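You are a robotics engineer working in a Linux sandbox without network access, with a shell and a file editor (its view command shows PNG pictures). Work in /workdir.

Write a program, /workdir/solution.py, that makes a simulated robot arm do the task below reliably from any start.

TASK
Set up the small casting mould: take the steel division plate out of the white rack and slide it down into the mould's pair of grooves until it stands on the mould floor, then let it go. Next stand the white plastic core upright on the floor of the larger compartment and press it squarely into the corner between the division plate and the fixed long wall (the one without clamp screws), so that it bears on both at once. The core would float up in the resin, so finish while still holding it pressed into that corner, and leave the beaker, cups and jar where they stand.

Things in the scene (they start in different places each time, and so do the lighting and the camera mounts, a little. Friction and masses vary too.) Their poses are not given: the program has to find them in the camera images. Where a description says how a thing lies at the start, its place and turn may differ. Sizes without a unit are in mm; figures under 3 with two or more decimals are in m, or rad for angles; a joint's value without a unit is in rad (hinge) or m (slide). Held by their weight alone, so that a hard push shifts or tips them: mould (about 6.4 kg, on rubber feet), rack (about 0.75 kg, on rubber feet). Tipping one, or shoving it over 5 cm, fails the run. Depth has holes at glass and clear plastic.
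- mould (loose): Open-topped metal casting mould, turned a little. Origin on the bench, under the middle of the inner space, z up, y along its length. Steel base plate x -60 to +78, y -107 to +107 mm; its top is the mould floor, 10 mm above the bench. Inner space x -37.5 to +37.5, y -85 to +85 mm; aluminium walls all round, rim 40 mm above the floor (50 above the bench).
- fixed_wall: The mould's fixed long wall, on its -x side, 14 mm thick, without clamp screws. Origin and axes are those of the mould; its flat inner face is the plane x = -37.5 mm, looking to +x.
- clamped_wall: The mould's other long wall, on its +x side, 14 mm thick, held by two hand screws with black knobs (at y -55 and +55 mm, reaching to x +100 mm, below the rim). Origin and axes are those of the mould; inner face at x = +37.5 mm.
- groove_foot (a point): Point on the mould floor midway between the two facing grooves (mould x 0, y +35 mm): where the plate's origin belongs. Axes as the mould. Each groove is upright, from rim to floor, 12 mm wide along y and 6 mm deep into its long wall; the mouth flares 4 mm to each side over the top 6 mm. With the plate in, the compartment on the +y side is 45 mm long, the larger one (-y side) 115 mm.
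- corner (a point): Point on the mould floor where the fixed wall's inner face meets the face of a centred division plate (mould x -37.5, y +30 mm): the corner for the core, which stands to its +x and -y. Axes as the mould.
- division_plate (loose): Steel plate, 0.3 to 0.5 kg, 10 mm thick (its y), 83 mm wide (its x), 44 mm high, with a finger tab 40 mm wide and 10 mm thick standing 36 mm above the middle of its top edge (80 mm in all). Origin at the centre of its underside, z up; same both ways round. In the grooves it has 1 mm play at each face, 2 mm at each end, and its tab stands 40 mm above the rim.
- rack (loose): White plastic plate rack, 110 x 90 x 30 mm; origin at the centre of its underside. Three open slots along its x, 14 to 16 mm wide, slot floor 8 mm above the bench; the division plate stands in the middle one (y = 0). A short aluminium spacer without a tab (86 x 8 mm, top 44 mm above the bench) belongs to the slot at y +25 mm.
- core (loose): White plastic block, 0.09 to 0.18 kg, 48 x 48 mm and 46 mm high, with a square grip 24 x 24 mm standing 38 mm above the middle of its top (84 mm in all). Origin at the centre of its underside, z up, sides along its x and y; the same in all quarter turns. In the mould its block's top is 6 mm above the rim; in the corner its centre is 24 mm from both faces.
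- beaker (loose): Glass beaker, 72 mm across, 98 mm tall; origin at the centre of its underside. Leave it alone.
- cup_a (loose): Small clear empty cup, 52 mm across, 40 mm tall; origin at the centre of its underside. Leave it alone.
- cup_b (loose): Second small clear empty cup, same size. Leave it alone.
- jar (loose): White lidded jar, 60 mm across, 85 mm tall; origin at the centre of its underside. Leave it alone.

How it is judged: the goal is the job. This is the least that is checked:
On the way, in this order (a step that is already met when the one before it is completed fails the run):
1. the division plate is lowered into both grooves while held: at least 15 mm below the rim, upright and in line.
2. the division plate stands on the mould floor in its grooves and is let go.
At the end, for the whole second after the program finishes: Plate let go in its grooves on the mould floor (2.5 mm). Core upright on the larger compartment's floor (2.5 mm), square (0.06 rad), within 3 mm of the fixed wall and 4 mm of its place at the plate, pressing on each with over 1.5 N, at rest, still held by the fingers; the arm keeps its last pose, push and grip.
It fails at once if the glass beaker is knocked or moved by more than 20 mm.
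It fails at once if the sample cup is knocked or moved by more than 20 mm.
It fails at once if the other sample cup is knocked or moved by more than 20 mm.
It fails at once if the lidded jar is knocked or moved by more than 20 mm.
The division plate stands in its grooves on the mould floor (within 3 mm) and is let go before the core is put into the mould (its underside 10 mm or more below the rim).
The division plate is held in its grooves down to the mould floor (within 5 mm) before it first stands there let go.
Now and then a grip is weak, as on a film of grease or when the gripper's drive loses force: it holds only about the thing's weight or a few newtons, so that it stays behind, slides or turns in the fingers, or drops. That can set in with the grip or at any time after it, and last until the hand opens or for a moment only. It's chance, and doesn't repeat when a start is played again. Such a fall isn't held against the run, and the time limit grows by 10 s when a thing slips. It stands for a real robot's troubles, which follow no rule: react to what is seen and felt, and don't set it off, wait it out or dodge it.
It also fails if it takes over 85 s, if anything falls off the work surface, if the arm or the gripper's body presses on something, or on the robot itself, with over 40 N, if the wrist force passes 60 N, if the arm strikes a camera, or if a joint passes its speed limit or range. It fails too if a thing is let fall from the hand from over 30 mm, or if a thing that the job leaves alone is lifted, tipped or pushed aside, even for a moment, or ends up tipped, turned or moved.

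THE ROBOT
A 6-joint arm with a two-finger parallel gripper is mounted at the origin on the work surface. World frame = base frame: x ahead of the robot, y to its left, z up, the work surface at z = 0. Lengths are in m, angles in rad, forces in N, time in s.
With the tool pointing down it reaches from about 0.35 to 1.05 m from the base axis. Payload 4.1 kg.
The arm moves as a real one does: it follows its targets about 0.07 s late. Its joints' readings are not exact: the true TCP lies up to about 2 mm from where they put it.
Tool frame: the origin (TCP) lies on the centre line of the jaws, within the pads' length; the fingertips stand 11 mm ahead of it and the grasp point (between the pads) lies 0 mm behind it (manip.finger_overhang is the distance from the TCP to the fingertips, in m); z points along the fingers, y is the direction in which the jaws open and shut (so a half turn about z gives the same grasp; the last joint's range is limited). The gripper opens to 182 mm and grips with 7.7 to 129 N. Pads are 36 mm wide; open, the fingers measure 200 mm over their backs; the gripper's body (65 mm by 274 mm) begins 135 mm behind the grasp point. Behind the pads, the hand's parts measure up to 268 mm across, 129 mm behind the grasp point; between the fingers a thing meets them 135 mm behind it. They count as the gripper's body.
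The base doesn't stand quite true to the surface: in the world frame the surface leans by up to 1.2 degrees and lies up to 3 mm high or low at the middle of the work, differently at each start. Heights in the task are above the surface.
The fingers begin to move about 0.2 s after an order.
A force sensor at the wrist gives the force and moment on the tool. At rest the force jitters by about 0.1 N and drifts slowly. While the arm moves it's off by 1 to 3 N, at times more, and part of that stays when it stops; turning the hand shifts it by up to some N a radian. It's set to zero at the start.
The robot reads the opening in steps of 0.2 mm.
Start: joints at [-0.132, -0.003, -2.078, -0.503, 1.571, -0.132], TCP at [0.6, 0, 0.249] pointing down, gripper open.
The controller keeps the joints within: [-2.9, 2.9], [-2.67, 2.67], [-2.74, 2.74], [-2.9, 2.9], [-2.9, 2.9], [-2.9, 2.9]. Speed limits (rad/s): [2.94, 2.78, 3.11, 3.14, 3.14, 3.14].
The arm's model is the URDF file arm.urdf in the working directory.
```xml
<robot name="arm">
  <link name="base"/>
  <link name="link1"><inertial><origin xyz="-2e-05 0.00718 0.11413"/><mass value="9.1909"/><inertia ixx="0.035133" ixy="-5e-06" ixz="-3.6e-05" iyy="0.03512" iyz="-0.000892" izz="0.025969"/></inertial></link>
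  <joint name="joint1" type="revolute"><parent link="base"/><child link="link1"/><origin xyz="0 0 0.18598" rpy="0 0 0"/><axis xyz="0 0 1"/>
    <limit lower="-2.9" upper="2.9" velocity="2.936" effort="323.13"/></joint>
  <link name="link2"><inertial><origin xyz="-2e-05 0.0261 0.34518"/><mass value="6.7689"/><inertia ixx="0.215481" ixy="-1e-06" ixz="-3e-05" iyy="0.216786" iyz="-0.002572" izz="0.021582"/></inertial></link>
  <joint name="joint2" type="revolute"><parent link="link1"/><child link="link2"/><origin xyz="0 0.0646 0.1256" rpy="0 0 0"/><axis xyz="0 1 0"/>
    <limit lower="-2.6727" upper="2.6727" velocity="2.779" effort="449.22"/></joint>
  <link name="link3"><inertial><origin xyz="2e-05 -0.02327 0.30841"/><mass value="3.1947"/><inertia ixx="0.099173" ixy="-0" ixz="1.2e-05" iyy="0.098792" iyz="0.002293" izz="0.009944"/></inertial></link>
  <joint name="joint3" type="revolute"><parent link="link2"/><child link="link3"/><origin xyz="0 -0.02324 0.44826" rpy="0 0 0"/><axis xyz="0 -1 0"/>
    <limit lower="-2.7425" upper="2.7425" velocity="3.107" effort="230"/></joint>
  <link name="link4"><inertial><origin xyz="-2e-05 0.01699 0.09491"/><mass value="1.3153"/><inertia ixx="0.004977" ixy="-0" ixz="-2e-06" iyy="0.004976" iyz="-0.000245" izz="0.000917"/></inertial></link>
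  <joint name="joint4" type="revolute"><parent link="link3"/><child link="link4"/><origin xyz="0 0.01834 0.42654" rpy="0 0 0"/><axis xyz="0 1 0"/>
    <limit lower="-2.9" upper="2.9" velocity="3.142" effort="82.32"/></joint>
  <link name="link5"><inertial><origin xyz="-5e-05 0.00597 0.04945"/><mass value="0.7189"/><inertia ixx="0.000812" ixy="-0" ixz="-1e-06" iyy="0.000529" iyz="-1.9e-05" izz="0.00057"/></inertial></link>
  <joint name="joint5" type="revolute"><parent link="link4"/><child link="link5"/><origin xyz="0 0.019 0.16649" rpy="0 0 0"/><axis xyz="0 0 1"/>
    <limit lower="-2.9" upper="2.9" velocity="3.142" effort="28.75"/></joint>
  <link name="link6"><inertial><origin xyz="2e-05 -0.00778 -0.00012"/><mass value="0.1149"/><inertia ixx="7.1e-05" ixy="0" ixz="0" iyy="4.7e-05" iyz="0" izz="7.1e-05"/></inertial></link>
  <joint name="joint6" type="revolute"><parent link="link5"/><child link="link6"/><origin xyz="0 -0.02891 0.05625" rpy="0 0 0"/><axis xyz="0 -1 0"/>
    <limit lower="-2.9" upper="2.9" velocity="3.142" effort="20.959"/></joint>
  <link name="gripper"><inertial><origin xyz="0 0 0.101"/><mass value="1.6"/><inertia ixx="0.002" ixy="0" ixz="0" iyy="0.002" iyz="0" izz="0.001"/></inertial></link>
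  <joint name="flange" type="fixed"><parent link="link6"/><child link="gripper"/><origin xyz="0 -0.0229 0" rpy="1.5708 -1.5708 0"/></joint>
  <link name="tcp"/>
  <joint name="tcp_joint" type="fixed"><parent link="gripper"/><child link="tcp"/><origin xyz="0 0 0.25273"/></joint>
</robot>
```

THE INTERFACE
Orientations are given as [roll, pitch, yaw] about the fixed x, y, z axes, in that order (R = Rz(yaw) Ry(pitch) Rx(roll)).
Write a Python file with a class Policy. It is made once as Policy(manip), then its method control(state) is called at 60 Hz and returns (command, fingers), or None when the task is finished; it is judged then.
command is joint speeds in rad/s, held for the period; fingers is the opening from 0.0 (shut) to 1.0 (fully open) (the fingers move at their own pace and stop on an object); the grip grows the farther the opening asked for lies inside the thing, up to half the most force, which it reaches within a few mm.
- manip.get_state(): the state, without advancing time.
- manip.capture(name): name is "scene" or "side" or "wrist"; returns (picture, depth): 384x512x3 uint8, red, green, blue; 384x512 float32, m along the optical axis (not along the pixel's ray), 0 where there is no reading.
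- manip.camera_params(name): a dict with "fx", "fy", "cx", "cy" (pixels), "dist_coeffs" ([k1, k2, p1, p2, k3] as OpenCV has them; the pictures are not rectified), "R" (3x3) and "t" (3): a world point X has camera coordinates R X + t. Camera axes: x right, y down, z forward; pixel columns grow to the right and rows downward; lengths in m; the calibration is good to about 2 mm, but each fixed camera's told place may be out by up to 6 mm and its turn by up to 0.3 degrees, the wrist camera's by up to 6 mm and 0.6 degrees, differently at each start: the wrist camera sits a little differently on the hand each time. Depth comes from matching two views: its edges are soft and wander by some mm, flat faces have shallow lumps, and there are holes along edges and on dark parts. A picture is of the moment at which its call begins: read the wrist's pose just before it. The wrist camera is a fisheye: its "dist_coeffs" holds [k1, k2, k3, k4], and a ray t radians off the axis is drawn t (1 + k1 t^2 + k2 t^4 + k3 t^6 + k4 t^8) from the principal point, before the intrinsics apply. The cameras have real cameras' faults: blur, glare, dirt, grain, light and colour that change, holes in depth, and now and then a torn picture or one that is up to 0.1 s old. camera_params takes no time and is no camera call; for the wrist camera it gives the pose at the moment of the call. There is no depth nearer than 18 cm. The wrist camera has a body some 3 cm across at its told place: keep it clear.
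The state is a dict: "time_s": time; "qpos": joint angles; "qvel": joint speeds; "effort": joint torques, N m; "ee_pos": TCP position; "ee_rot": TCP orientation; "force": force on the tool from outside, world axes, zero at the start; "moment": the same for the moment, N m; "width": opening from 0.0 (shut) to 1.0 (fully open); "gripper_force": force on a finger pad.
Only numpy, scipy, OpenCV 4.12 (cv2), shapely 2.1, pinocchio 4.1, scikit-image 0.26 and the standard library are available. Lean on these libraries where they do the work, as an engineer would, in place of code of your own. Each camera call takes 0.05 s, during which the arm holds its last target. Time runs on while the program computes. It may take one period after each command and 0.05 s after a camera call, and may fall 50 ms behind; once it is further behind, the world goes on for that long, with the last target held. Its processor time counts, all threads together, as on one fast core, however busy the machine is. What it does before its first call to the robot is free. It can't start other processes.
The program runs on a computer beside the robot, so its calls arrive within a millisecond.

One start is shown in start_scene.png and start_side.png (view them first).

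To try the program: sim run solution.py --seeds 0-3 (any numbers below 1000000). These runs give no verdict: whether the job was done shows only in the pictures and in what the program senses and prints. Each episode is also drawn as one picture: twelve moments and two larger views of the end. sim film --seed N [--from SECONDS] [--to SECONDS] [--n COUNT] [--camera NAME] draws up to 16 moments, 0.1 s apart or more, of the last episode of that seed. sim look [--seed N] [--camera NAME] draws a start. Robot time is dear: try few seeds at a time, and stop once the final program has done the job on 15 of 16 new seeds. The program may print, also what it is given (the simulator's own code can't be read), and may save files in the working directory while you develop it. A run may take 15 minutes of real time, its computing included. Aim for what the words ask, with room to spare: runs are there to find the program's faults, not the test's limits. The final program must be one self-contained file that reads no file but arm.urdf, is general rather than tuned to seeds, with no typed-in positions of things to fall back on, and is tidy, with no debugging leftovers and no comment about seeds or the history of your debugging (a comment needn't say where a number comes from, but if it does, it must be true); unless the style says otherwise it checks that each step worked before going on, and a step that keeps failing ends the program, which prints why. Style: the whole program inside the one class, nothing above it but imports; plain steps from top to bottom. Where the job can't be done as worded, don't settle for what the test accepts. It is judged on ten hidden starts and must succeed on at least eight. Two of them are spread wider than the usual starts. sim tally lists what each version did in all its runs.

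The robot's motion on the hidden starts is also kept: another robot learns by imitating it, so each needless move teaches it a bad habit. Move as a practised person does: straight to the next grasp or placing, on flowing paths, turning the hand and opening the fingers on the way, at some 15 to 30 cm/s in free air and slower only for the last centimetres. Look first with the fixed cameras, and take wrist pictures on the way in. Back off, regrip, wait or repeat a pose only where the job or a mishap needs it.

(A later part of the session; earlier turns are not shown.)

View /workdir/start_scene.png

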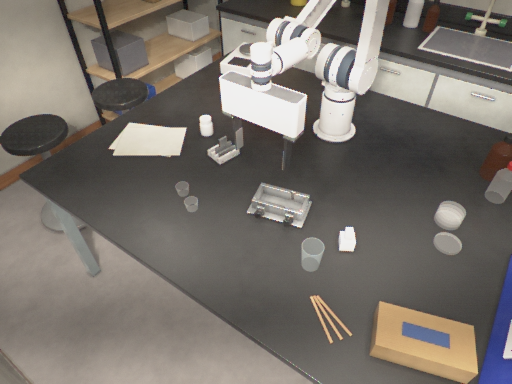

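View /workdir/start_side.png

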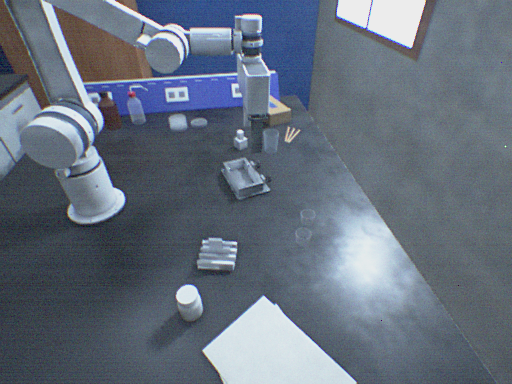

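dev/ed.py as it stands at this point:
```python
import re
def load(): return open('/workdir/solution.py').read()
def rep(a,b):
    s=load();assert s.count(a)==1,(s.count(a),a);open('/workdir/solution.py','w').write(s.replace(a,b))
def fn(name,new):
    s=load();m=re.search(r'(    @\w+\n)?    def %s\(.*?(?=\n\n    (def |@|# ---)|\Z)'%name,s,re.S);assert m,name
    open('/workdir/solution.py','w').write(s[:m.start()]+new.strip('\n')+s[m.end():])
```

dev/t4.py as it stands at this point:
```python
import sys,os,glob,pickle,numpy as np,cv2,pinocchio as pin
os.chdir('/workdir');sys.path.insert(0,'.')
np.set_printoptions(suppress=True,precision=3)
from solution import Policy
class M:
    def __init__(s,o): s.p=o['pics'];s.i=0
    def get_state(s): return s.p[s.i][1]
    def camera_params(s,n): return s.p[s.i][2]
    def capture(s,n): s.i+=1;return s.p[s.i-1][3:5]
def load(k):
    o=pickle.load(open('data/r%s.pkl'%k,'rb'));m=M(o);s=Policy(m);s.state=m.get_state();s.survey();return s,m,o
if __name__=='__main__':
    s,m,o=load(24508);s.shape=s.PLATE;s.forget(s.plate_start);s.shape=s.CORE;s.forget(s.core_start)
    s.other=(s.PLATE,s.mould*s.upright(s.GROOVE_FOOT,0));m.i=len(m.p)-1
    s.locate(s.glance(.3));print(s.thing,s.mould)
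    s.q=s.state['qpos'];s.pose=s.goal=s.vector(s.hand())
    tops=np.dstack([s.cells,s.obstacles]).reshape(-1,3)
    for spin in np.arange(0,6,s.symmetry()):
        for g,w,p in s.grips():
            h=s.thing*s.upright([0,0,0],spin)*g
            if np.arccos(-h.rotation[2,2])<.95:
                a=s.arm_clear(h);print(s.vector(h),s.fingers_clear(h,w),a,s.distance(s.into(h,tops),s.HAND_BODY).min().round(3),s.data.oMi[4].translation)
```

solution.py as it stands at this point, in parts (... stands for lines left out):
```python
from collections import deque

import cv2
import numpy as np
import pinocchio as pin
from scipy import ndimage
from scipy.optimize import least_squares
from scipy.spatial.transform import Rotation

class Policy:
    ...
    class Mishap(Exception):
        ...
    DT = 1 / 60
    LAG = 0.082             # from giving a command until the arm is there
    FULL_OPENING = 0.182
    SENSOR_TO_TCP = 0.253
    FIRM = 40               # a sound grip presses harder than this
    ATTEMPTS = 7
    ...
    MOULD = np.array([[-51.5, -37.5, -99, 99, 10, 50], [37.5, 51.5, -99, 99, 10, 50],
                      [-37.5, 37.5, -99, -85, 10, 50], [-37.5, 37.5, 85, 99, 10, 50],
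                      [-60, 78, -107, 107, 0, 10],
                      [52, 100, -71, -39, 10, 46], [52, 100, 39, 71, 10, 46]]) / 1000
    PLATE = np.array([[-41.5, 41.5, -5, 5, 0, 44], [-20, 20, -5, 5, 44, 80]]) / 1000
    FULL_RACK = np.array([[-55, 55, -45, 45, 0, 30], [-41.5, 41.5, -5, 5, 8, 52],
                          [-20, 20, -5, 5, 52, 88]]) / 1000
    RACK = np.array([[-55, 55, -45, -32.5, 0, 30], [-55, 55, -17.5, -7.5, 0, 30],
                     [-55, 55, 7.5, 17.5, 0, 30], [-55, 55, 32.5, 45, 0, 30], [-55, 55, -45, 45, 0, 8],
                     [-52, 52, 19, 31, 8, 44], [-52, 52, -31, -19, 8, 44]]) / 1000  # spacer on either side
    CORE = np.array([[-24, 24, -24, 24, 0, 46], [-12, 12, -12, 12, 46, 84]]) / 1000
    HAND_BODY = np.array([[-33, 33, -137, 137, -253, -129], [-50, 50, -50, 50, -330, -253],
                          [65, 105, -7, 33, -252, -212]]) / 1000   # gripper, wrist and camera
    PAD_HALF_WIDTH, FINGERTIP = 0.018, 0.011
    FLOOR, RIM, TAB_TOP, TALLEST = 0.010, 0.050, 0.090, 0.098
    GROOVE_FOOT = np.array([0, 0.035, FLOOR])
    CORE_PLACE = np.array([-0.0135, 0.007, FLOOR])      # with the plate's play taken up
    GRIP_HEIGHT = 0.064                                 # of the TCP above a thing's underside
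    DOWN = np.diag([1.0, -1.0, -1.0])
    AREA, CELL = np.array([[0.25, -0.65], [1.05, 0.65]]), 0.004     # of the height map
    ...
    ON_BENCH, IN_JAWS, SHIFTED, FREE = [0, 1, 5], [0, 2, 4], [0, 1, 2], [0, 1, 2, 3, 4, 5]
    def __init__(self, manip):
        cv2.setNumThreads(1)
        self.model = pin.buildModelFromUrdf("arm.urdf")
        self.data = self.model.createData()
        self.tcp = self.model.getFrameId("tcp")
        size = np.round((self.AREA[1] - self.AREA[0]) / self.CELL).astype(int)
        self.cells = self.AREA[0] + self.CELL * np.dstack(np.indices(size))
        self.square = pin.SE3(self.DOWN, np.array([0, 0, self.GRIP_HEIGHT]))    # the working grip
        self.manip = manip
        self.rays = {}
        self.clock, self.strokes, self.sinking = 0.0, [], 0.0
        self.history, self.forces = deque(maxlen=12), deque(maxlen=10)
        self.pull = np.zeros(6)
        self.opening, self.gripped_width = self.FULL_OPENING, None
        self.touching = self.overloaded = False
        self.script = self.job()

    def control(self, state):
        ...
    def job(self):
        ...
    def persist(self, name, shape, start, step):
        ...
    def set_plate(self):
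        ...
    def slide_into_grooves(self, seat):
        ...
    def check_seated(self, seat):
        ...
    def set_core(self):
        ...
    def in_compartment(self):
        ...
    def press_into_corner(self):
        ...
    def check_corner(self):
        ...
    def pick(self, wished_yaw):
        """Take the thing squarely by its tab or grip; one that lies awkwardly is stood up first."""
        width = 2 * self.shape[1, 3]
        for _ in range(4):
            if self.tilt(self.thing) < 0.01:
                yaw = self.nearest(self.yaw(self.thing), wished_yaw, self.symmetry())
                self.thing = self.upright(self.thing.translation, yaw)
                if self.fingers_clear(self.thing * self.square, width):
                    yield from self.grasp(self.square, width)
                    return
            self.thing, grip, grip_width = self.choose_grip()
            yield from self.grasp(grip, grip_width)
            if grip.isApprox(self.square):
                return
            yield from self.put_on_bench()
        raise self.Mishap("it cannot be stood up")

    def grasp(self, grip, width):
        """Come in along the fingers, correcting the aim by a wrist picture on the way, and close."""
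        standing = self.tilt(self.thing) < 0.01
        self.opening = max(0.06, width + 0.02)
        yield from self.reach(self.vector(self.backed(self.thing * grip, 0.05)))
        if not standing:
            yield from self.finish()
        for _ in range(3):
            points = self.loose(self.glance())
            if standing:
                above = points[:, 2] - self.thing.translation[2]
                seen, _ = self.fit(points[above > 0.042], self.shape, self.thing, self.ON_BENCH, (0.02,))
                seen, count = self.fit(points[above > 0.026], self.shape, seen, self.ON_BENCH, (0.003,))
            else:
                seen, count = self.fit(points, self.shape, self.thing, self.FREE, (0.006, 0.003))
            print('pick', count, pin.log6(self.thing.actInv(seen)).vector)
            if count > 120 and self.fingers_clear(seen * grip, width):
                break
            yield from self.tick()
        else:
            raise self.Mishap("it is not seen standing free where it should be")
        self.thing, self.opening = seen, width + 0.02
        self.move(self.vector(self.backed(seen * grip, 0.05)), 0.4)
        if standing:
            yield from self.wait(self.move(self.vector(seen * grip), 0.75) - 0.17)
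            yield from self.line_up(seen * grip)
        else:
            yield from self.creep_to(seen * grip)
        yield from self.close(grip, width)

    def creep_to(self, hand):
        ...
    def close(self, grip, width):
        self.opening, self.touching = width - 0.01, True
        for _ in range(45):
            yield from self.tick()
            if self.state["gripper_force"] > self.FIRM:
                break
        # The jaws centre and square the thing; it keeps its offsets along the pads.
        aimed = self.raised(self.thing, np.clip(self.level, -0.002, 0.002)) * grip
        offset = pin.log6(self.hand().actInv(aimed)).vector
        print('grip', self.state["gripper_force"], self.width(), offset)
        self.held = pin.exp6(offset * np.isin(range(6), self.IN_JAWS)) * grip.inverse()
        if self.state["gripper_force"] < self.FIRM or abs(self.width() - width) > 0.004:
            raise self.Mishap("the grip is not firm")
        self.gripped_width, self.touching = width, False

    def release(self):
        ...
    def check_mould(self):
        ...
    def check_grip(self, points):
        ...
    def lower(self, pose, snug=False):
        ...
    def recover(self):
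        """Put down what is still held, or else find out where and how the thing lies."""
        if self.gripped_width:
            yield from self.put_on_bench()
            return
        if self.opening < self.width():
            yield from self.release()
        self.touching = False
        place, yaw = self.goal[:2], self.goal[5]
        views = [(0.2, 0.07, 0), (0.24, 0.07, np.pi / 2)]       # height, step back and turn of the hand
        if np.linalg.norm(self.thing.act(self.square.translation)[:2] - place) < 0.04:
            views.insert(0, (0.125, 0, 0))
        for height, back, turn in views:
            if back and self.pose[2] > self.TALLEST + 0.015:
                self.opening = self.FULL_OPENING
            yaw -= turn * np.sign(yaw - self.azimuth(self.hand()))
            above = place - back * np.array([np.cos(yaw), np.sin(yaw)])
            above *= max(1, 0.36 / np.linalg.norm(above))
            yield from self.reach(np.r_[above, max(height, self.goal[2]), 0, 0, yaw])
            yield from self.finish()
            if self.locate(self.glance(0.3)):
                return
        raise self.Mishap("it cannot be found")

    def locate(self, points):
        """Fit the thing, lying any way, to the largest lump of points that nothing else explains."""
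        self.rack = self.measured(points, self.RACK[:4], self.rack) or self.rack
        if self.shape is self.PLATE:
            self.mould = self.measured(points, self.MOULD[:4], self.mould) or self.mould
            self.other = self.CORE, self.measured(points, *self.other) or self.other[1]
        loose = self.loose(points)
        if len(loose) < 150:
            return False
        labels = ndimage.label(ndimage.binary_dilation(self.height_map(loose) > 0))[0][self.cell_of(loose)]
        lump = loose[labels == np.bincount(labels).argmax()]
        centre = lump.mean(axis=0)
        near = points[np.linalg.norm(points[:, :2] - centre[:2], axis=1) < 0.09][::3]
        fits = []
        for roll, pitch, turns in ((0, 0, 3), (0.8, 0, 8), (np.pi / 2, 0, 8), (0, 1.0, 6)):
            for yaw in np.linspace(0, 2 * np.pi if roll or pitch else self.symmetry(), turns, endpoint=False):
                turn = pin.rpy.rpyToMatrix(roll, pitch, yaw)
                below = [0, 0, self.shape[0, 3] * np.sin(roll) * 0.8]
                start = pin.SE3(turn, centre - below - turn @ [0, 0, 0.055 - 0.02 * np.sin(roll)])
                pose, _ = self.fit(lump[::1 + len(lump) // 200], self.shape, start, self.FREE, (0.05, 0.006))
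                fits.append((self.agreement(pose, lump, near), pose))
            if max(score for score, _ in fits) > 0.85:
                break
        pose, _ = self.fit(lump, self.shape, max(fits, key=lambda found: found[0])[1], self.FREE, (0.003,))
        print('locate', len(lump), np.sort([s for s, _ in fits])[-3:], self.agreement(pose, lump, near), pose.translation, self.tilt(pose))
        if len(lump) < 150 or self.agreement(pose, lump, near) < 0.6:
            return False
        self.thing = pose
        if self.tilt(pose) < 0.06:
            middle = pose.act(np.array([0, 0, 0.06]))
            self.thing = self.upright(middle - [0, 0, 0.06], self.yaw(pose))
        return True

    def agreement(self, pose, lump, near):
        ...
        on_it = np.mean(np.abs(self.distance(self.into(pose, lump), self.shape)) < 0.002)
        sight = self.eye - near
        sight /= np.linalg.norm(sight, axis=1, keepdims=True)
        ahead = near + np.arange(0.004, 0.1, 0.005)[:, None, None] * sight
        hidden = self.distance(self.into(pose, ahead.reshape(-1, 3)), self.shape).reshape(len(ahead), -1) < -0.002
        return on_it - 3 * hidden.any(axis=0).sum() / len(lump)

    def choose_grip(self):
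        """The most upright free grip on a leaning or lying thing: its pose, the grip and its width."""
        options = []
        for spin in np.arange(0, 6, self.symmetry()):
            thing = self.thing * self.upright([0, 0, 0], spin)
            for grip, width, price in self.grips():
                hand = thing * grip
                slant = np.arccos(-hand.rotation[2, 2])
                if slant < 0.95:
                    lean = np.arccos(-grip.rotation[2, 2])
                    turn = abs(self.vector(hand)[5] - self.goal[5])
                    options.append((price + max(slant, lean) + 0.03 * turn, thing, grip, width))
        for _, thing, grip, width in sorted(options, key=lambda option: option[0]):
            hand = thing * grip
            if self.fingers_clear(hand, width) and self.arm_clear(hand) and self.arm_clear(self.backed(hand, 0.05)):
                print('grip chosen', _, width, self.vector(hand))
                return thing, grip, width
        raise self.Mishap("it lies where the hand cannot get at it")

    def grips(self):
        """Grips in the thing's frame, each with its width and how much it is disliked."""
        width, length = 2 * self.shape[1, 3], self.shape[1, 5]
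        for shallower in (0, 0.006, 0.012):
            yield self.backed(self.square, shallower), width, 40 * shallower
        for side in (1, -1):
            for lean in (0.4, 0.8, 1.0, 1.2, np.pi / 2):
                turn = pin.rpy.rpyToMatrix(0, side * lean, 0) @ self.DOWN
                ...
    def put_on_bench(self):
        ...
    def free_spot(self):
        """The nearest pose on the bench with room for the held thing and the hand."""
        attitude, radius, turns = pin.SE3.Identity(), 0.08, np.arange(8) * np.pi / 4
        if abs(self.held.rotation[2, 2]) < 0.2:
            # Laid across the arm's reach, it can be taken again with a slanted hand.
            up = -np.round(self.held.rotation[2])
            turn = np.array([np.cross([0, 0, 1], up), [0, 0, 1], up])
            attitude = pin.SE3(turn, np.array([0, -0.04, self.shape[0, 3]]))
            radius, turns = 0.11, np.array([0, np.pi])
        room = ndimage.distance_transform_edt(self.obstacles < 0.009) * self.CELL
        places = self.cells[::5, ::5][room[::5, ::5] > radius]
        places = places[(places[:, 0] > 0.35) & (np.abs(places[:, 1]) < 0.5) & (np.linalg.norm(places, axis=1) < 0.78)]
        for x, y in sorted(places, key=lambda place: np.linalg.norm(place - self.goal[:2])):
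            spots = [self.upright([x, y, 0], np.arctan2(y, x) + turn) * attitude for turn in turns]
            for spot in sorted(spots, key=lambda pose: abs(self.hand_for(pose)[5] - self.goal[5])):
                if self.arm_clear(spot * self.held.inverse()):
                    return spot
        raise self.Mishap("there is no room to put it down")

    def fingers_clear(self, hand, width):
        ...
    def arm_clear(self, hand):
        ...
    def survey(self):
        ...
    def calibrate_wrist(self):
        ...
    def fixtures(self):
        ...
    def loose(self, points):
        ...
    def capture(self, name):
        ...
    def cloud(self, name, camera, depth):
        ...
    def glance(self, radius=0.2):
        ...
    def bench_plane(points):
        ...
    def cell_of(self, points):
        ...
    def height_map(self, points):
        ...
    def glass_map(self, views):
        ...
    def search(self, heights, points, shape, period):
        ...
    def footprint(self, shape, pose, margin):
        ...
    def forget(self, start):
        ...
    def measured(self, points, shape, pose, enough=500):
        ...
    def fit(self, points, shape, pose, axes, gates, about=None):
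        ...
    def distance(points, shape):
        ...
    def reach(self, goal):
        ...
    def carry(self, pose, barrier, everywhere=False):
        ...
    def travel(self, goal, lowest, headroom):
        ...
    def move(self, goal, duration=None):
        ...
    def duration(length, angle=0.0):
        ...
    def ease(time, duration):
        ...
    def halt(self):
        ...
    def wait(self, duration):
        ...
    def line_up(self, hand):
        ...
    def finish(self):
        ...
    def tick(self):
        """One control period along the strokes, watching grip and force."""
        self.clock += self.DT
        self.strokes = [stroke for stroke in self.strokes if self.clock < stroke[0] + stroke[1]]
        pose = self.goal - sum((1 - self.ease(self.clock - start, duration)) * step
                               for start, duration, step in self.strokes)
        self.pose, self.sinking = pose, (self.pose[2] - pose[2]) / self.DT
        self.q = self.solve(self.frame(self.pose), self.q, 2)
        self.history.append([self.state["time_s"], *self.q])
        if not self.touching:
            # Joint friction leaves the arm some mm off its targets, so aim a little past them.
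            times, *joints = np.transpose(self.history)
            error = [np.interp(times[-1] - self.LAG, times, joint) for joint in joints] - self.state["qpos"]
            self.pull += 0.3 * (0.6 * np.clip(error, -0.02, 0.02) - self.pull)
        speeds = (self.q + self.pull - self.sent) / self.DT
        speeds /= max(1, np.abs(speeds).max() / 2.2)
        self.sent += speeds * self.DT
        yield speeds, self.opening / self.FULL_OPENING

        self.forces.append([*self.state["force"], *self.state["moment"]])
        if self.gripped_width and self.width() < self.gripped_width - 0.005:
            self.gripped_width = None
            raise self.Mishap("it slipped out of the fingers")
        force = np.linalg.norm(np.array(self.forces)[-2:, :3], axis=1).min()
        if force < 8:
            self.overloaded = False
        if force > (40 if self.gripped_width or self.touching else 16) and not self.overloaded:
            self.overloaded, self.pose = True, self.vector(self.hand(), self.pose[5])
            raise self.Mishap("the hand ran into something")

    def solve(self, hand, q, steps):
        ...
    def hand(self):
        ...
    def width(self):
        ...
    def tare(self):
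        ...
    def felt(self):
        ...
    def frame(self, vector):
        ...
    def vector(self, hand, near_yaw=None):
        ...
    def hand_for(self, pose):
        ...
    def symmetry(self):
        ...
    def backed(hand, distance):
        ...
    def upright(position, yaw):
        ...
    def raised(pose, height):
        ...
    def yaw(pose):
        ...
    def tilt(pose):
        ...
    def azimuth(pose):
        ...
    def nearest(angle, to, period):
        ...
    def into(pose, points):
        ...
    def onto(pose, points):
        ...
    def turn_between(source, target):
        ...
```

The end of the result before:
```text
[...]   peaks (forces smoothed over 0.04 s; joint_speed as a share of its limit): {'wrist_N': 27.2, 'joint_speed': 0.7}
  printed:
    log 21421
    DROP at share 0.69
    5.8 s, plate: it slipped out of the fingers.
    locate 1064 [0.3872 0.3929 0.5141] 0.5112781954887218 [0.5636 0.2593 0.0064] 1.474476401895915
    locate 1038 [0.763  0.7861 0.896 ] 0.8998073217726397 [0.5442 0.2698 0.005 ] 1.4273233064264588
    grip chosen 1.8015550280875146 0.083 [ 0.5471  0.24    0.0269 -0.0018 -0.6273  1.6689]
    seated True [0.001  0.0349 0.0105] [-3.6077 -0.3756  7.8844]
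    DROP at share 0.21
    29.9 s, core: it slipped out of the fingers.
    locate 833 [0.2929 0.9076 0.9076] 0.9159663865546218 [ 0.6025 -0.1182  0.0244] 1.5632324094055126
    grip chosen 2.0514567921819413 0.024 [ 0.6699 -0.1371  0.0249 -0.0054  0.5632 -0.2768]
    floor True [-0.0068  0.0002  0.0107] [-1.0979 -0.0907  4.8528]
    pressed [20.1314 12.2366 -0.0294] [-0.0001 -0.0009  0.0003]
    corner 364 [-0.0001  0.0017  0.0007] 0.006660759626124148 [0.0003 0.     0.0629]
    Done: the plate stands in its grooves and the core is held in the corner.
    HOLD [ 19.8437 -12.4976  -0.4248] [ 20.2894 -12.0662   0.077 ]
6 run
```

```bash
cd /workdir; for s in 25 26 28; do sim film --seed $s --from 7.5 --to 7.6 --n 1 --camera wrist; sim film --seed $s --from 7.5 --to 7.6 --n 1 --camera side; done; python3 - <<'E'
import cv2,glob,os,numpy as np
f=sorted(glob.glob('/workdir/pics/part_*'),key=os.path.getmtime)[-6:]
I=[cv2.imread(x) for x in f];print([i.shape for i in I])
c=lambda i:cv2.resize(i[int(i.shape[0]*.27):int(i.shape[0]*.67),int(i.shape[1]*.3):int(i.shape[1]*.7)],(560,420),interpolation=2)
cv2.imwrite('/workdir/pics/v.png',np.vstack([np.hstack([c(i) for i in I[k::2]]) for k in (0,1)]))
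E
```

View /workdir/pics/v.png

```text
picture: /workdir/pics/part_4_25.png
picture: /workdir/pics/part_5_25.png
picture: /workdir/pics/part_6_26.png
picture: /workdir/pics/part_7_26.png
picture: /workdir/pics/part_8_28.png
picture: /workdir/pics/part_9_28.png
[(450, 1200, 3), (450, 1200, 3), (450, 1200, 3), (450, 1200, 3), (450, 1200, 3), (450, 1200, 3)]
```

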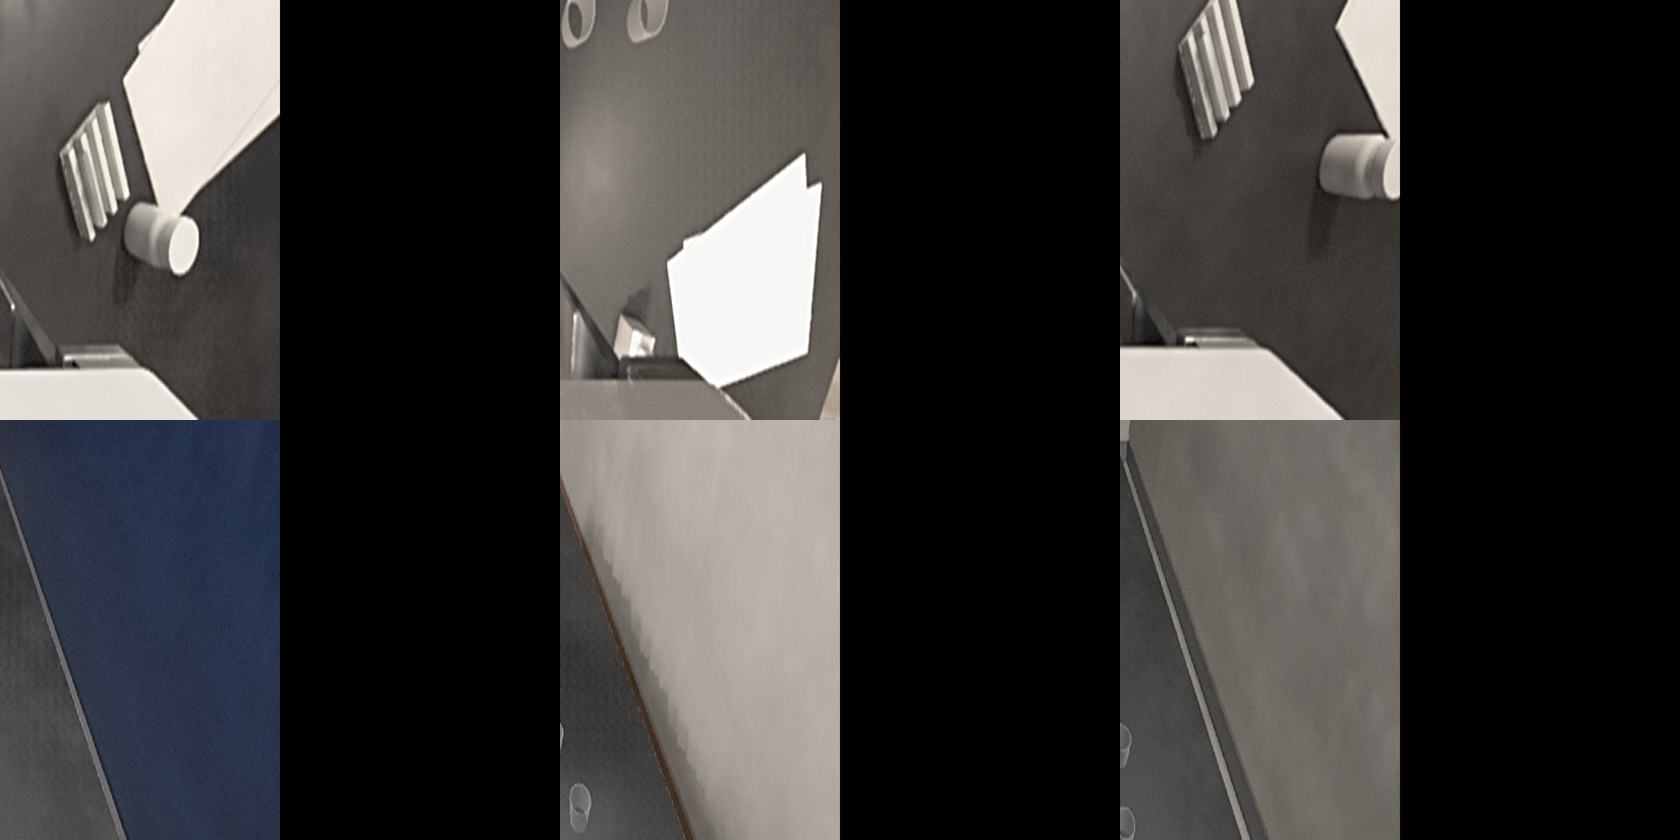

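```bash
cd /workdir; python3 - <<'E'
import cv2,glob,os,numpy as np
f=sorted(glob.glob('/workdir/pics/part_*'),key=os.path.getmtime)[-6:]
I=[cv2.imread(x) for x in f]
c=lambda i:cv2.resize(i[140:305,190:410],(560,420),interpolation=2)
cv2.imwrite('/workdir/pics/v.png',np.vstack([np.hstack([c(i) for i in I[k::2]]) for k in (0,1)]))
E
```

View /workdir/pics/v.png

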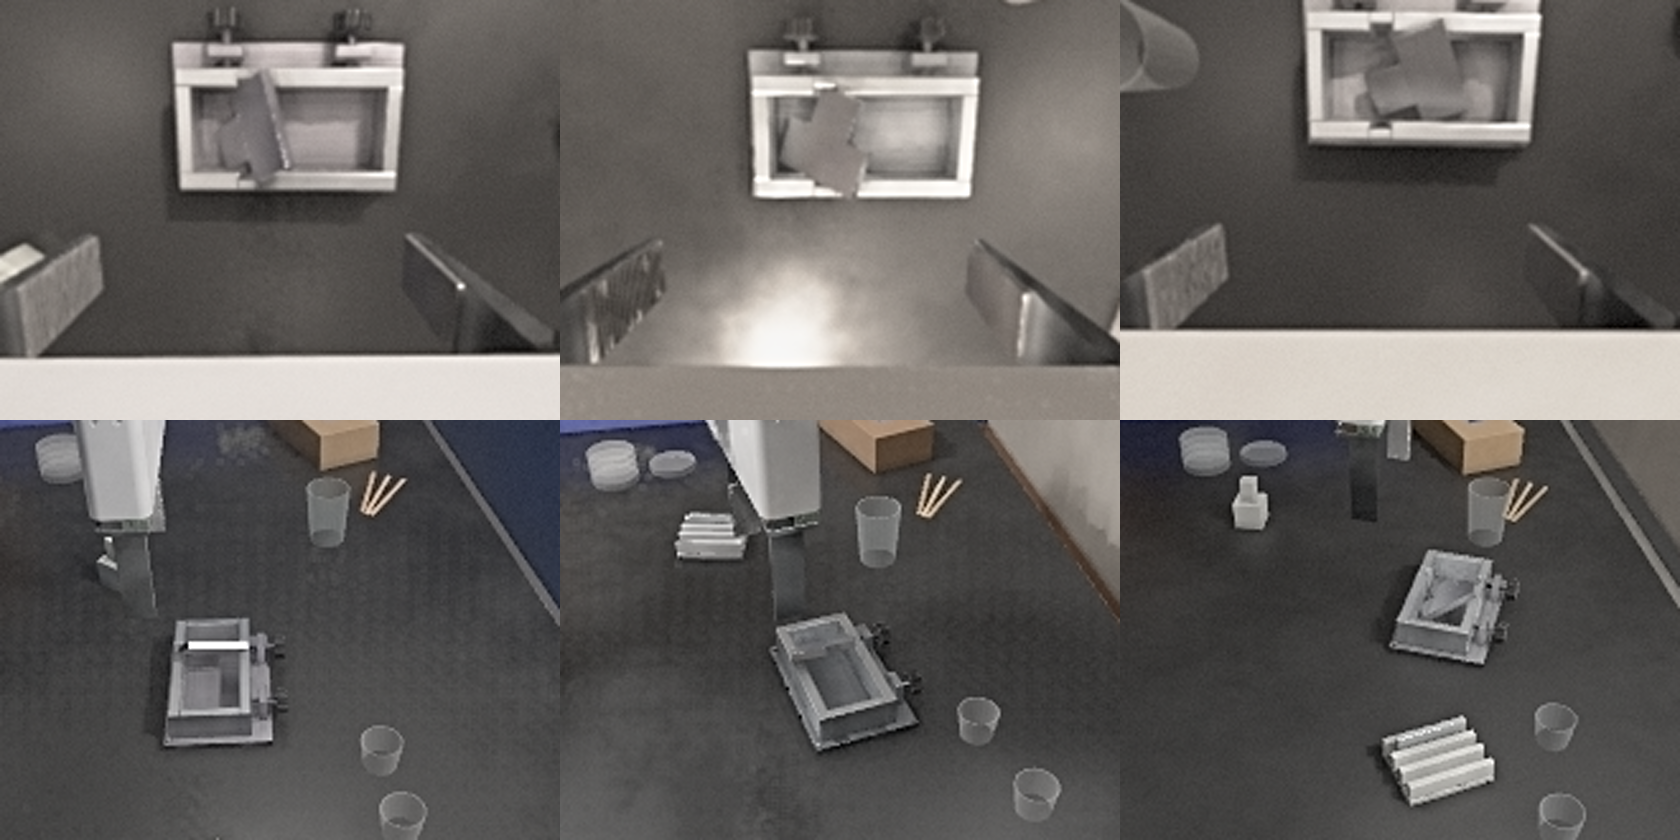

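```bash
cd /workdir/dev; cp ../solution.py v_listed.py; cat > e11.py <<'E'
from ed import *
fn('grips','''
    def sample_grips(self, shape, weight):
        """Grips on opposite faces of a shape that can set it down again: grip, width, price."""
        volumes = np.prod(shape[:, 1::2] - shape[:, 0::2], axis=1)
        centre = np.average(shape[:, 1::2] + shape[:, 0::2], axis=0, weights=volumes) / 2
        grips = []
        for box, axis, angle in product(shape, range(3), np.radians(np.arange(0, 360, 15))):
            width = box[5] if axis == 2 else 2 * box[2 * axis + 1]
            ticks = [np.arange(low + 0.0005, high, 0.001) for low, high in box.reshape(3, 2)]
            ticks[axis] = [width / 2 * (axis == 2)]
            jaw = np.eye(3)[axis]
            ahead = Rotation.from_rotvec(angle * jaw).apply(np.eye(3)[axis - 1])
            turn = np.column_stack([np.cross(jaw, ahead), jaw, ahead])
            face = np.stack(np.meshgrid(*ticks), axis=-1).reshape(-1, 3) @ turn
            middle, steps = face[:, 0].mean(), np.arange(-8, 9) * 0.006
            for aside, depth in product(middle + steps, (0.007, 0.0125, 0.02, 0.028)):
                strip = face[np.abs(face[:, 0] - aside) < self.PAD_HALF_WIDTH]
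                tip = strip[:, 2].min(initial=1) + depth
                patch = strip[strip[:, 2] < tip]
                if len(patch) < 50:
                    continue
                # The weight's moment about the pads, against what their friction can take.
                lever = np.linalg.norm((centre @ turn - patch.mean(axis=0))[::2])
                strain = weight * lever / (40 * np.linalg.norm(patch.std(axis=0)))
                grip = pin.SE3(turn, turn @ [aside, face[0, 1], tip - self.FINGERTIP])
                if strain < 0.8 and self.distance(self.fingers(grip, width), shape).min() > 0.001:
                    up, slant = self.way_up(shape, grip, width)
                    if up is not None:
                        grips.append((grip, width, (1 if up[2] else 3) + slant / 2 + strain))
        return grips

    def way_up(self, shape, grip, width):
        """The thing's axis that points up once a grip has set it down, and the hand's slant then."""
        fingers = self.fingers(grip, width)
        sides = [[0, 1, 0], [0, -1, 0]] + [[1, 0, 0], [-1, 0, 0]] * (shape is self.CORE)
        for up, bottom, most in [([0, 0, 1], 0, 1.25)] + [(side, shape[0, 2], 0.9) for side in sides]:
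            slant = np.arccos(np.clip(-grip.rotation[:, 2] @ up, -1, 1))
            if slant < most and np.min(fingers @ up) > bottom + 0.001:
                return np.array(up), slant
        return None, None
''')
rep('from collections import deque\n','from collections import deque\nfrom itertools import product\n')
rep('''        self.manip = manip
''','''        self.plate_grips = self.sample_grips(self.PLATE, weight=4.5)
        self.core_grips = self.sample_grips(self.CORE, weight=1.7)
        self.manip = manip
''')
fn('choose_grip','''
    def choose_grip(self):
        """The best free grip on a thing that lies awkwardly: its pose, the grip and its width."""
        spins = [self.upright([0, 0, 0], spin) for spin in np.arange(0, 6, self.symmetry())]
        options = [(self.thing * spin, self.square, 2 * self.shape[1, 3], 0) for spin in spins]
        for grip, width, price in self.plate_grips if self.shape is self.PLATE else self.core_grips:
            options.append((self.thing, grip, width, price))
        slants = [np.arccos(np.clip(-thing.rotation[2] @ grip.rotation[:, 2], -1, 1)) for thing, grip, _, _ in options]
        half_turn = self.upright([0, 0, 0], np.pi)
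        for k in np.argsort([option[3] + slant ** 2 for option, slant in zip(options, slants)]):
            thing, grip, width, _ = options[k]
            ahead = self.backed(thing * grip, self.STAND_OFF)
            if slants[k] > 0.95 or not (self.fingers_clear(thing * grip, width)
                                        and self.fingers_clear(ahead, max(width, 0.05))):
                continue
            ways = [(thing, grip), (thing * half_turn, grip) if grip is self.square else (thing, grip * half_turn)]
            for thing, grip in sorted(ways, key=lambda way: abs(self.vector(way[0] * way[1])[5] - self.goal[5])):
                if self.arm_clear(thing * grip) and self.arm_clear(self.backed(thing * grip, self.STAND_OFF)):
                    print('grip chosen', _, slants[k], width, self.vector(thing * grip))
                    return thing, grip, width
        raise self.Mishap("it lies where the hand cannot get at it")
''')
rep('if grip.isApprox(self.square):','if grip is self.square:')
rep('''    DOWN = np''','''    STAND_OFF = 0.055                                   # of the hand from a grip, for the wrist picture
    DOWN = np''')
rep('self.backed(self.thing * grip, 0.05)','self.backed(self.thing * grip, self.STAND_OFF)')
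rep('self.backed(seen * grip, 0.05)','self.backed(seen * grip, self.STAND_OFF)')
rep('''        standing = self.tilt(self.thing) < 0.01
        self.opening = max(0.06, width + 0.02)''','''        standing = self.tilt(self.thing) < 0.01 and grip is self.square
        self.opening = max(0.06, width + 0.012)''')
rep('self.thing, self.opening = seen, width + 0.02','self.thing, self.opening = seen, width + (0.02 if standing else 0.012)')
fn('fingers_clear','''
    def fingers(self, hand, width):
        """Points all over both fingers, opened for a grip."""
        spread = self.finger_points + np.outer(np.sign(self.finger_points[:, 1]), [0, width / 2, 0])
        return self.onto(hand, spread)

    def fingers_clear(self, hand, width):
        """Whether the fingers stay off the bench and off all other things."""
        fingers = self.fingers(hand, width)
        return (np.all(fingers[:, 2] > self.bystanders[self.cell_of(fingers)])
                and all(self.distance(self.into(pose, fingers), shape).min() > 0.0015
                        for shape, pose in self.fixtures()))
''')
rep('''        self.plate_grips =''','''        self.finger_points = np.array(list(product(
            np.linspace(-1, 1, 5) * self.PAD_HALF_WIDTH, (-0.016, -0.002, 0.002, 0.016),
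            self.FINGERTIP - np.arange(0, 0.1, 0.007))))
        self.plate_grips =''')
rep('''        attitude, radius, turns = pin.SE3.Identity(), 0.08, np.arange(8) * np.pi / 4
        if abs(self.held.rotation[2, 2]) < 0.2:
            # Laid across the arm's reach, it can be taken again with a slanted hand.
            up = -np.round(self.held.rotation[2])
''','''        attitude, radius, turns = pin.SE3.Identity(), 0.08, np.arange(8) * np.pi / 4
        if not self.up[2]:
            # Laid across the arm's reach, it can be taken again with a slanted hand.
            up = self.up
''')
rep('''            up = self.up
            turn = np.array([np.cross([0, 0, 1], up), [0, 0, 1], up])''','''            turn = np.array([np.cross([0, 0, 1], self.up), [0, 0, 1], self.up], float)''')
rep('''        self.gripped_width, self.touching = width, False
''','''        self.gripped_width, self.touching = width, False
        self.up, _ = self.way_up(self.shape, grip, width)
''')
rep('''        place, yaw = self.goal[:2], self.goal[5]
''','''        place, yaw = self.thing.act(self.square.translation)[:2], self.goal[5]
''')
rep('''        if np.linalg.norm(self.thing.act(self.square.translation)[:2] - place) < 0.04:
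''','''        if not self.fallen:
''')
rep('''            self.gripped_width = None
            raise self.Mishap("it slipped''','''            was, self.thing, self.gripped_width = self.thing, self.hand() * self.held, None
            self.fallen = np.linalg.norm((self.thing.translation - was.translation)[:2]) > 0.04
            raise self.Mishap("it slipped''')
rep('self.touching = self.overloaded = False','self.touching = self.overloaded = self.fallen = False')
rep('''        self.thing = pose
        if self.tilt''','''        self.thing, self.fallen = pose, False
        if self.tilt''')
rep('''if len(lump) < 150 or self.agreement(pose, lump, near) < 0.6:''','''if len(lump) < 150 or self.agreement(pose, lump, near) < 0.78:''')
rep('''            if back and self.pose[2] > self.TALLEST + 0.015:
                self.opening = self.FULL_OPENING
''','''            if self.pose[2] > self.TALLEST + 0.015:
                self.opening = self.FULL_OPENING if back else max(0.08, self.opening)
''')
E
python3 e11.py; cat > t5.py <<'E'
from t4 import *
import time,io,contextlib
for k,i,core in ((19487,5,0),(19490,5,0),(19493,5,0),(19492,4,0),(21421,5,0),(24506,4,0),(24508,-1,1),(15980,-1,1),(24510,-6,1)):
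    t=time.time()
    with contextlib.redirect_stdout(io.StringIO()): s,m,o=load(k)
    t=time.time()-t
    s.shape=s.PLATE;s.forget(s.plate_start);s.other=(s.CORE,s.core_start)
    if core:
        s.mould=pin.SE3(o['mould']);s.shape=s.CORE;s.forget(s.core_start);s.other=(s.PLATE,s.mould*s.upright(s.GROOVE_FOOT,0))
    m.i=i%len(m.p);print('==',k,len(s.plate_grips),len(s.core_grips),round(t,1))
    if not s.locate(s.glance(.3)): continue
    s.q=s.state['qpos'];s.pose=s.goal=s.vector(s.hand());t=time.time()
    try:
        th,g,w=s.choose_grip();print(s.way_up(s.shape,g,w),g.translation)
    except s.Mishap as e: print(e)
    print('time',round(time.time()-t,2))
E
OMP_NUM_THREADS=1 python3 t5.py | grep -v level
```

```text
== 19487 1216 4064 3.0
locate 1244 [0.771 0.773 0.925] 0.9260450160771704 [ 0.528 -0.068  0.074] 2.348705948778009
it lies where the hand cannot get at it
time 0.02
== 19490 1216 4064 3.1
locate 1403 [0.84  0.84  0.926] 0.9315751960085531 [ 0.55  -0.036  0.045] 1.3835331226941774
grip chosen 2.1130382731273345 0.5818290230787087 0.04 [ 0.591 -0.034  0.067 -0.522  0.271 -0.414]
(array([0, 0, 1]), np.float64(1.0471975511965979)) [0.    0.017 0.044]
time 0.03
== 19493 1216 4064 2.9
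locate 1446 [0.803 0.911 0.911] 0.9128630705394191 [0.667 0.043 0.041] 1.7663827920101698
grip chosen 3.1863893278694464 0.5260003216517013 0.08 [ 0.682  0.085  0.049 -0.221 -0.481  0.048]
(array([0, 1, 0]), np.float64(0.0)) [-0.018  0.009  0.04 ]
time 0.03
== 19492 1216 4064 3.4
locate 1092 [0.833 0.892 0.922] 0.9304029304029304 [ 0.515 -0.24   0.005] 1.4342736694077531
grip chosen 1.5439114124302702 0.3870882348364492 0.083 [ 0.518 -0.214  0.02   0.003 -0.387 -1.679]
(array([0, 0, 1]), np.float64(1.0471975511965979)) [0.    0.011 0.029]
time 0.02
== 21421 1216 4064 3.0
locate 1038 [0.763 0.786 0.896] 0.8998073217726397 [0.544 0.27  0.005] 1.4273233064264588
grip chosen 1.5439114124302702 0.3801282820741499 0.083 [ 0.547  0.243  0.02  -0.002 -0.38   1.668]
(array([0, 0, 1]), np.float64(1.0471975511965979)) [0.    0.011 0.029]
time 0.02
== 24506 1216 4064 3.4
locate 1228 [0.591 0.818 0.874] 0.8762214983713354 [ 0.722 -0.36   0.005] 1.5677976695569582
grip chosen 1.6111449871215697 0.5206243484429801 0.083 [ 0.697 -0.358  0.021 -0.006 -0.521 -0.06 ]
(array([0, 0, 1]), np.float64(1.0471975511965979)) [0.    0.017 0.025]
time 0.02
== 24508 1216 4064 3.1
locate 828 [0.963 0.963 0.972] 0.9734299516908212 [ 0.534 -0.224  0.023] 1.5666565748659538
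grip chosen 1.5664866738713408 0.5194643556194555 0.048 [ 0.559 -0.198  0.033 -0.003  0.519  0.809]
(array([0, 0, 1]), np.float64(1.0471975511965979)) [0.    0.01  0.035]
time 0.06
== 15980 1216 4064 3.4
locate 1322 [0.965 0.965 0.965] 0.9667170953101362 [ 0.501 -0.087  0.033] 1.2026149223085156
grip chosen 1.6425410242013474 0.15548661318066015 0.048 [ 0.512 -0.111  0.071 -0.005  0.155 -1.145]
(array([0, 0, 1]), np.float64(1.0471975511965979)) [0.    0.026 0.038]
time 0.03
== 24510 1216 4064 2.7
locate 1160 [0.964 0.964 0.964] 0.9672413793103448 [0.519 0.379 0.024] 1.5673979730206677
grip chosen 1.5664866738713408 0.5202410794651848 0.048 [ 0.543  0.354  0.034 -0.008 -0.52   2.344]
(array([0, 0, 1]), np.float64(1.0471975511965979)) [0.    0.01  0.035]
time 0.05
```

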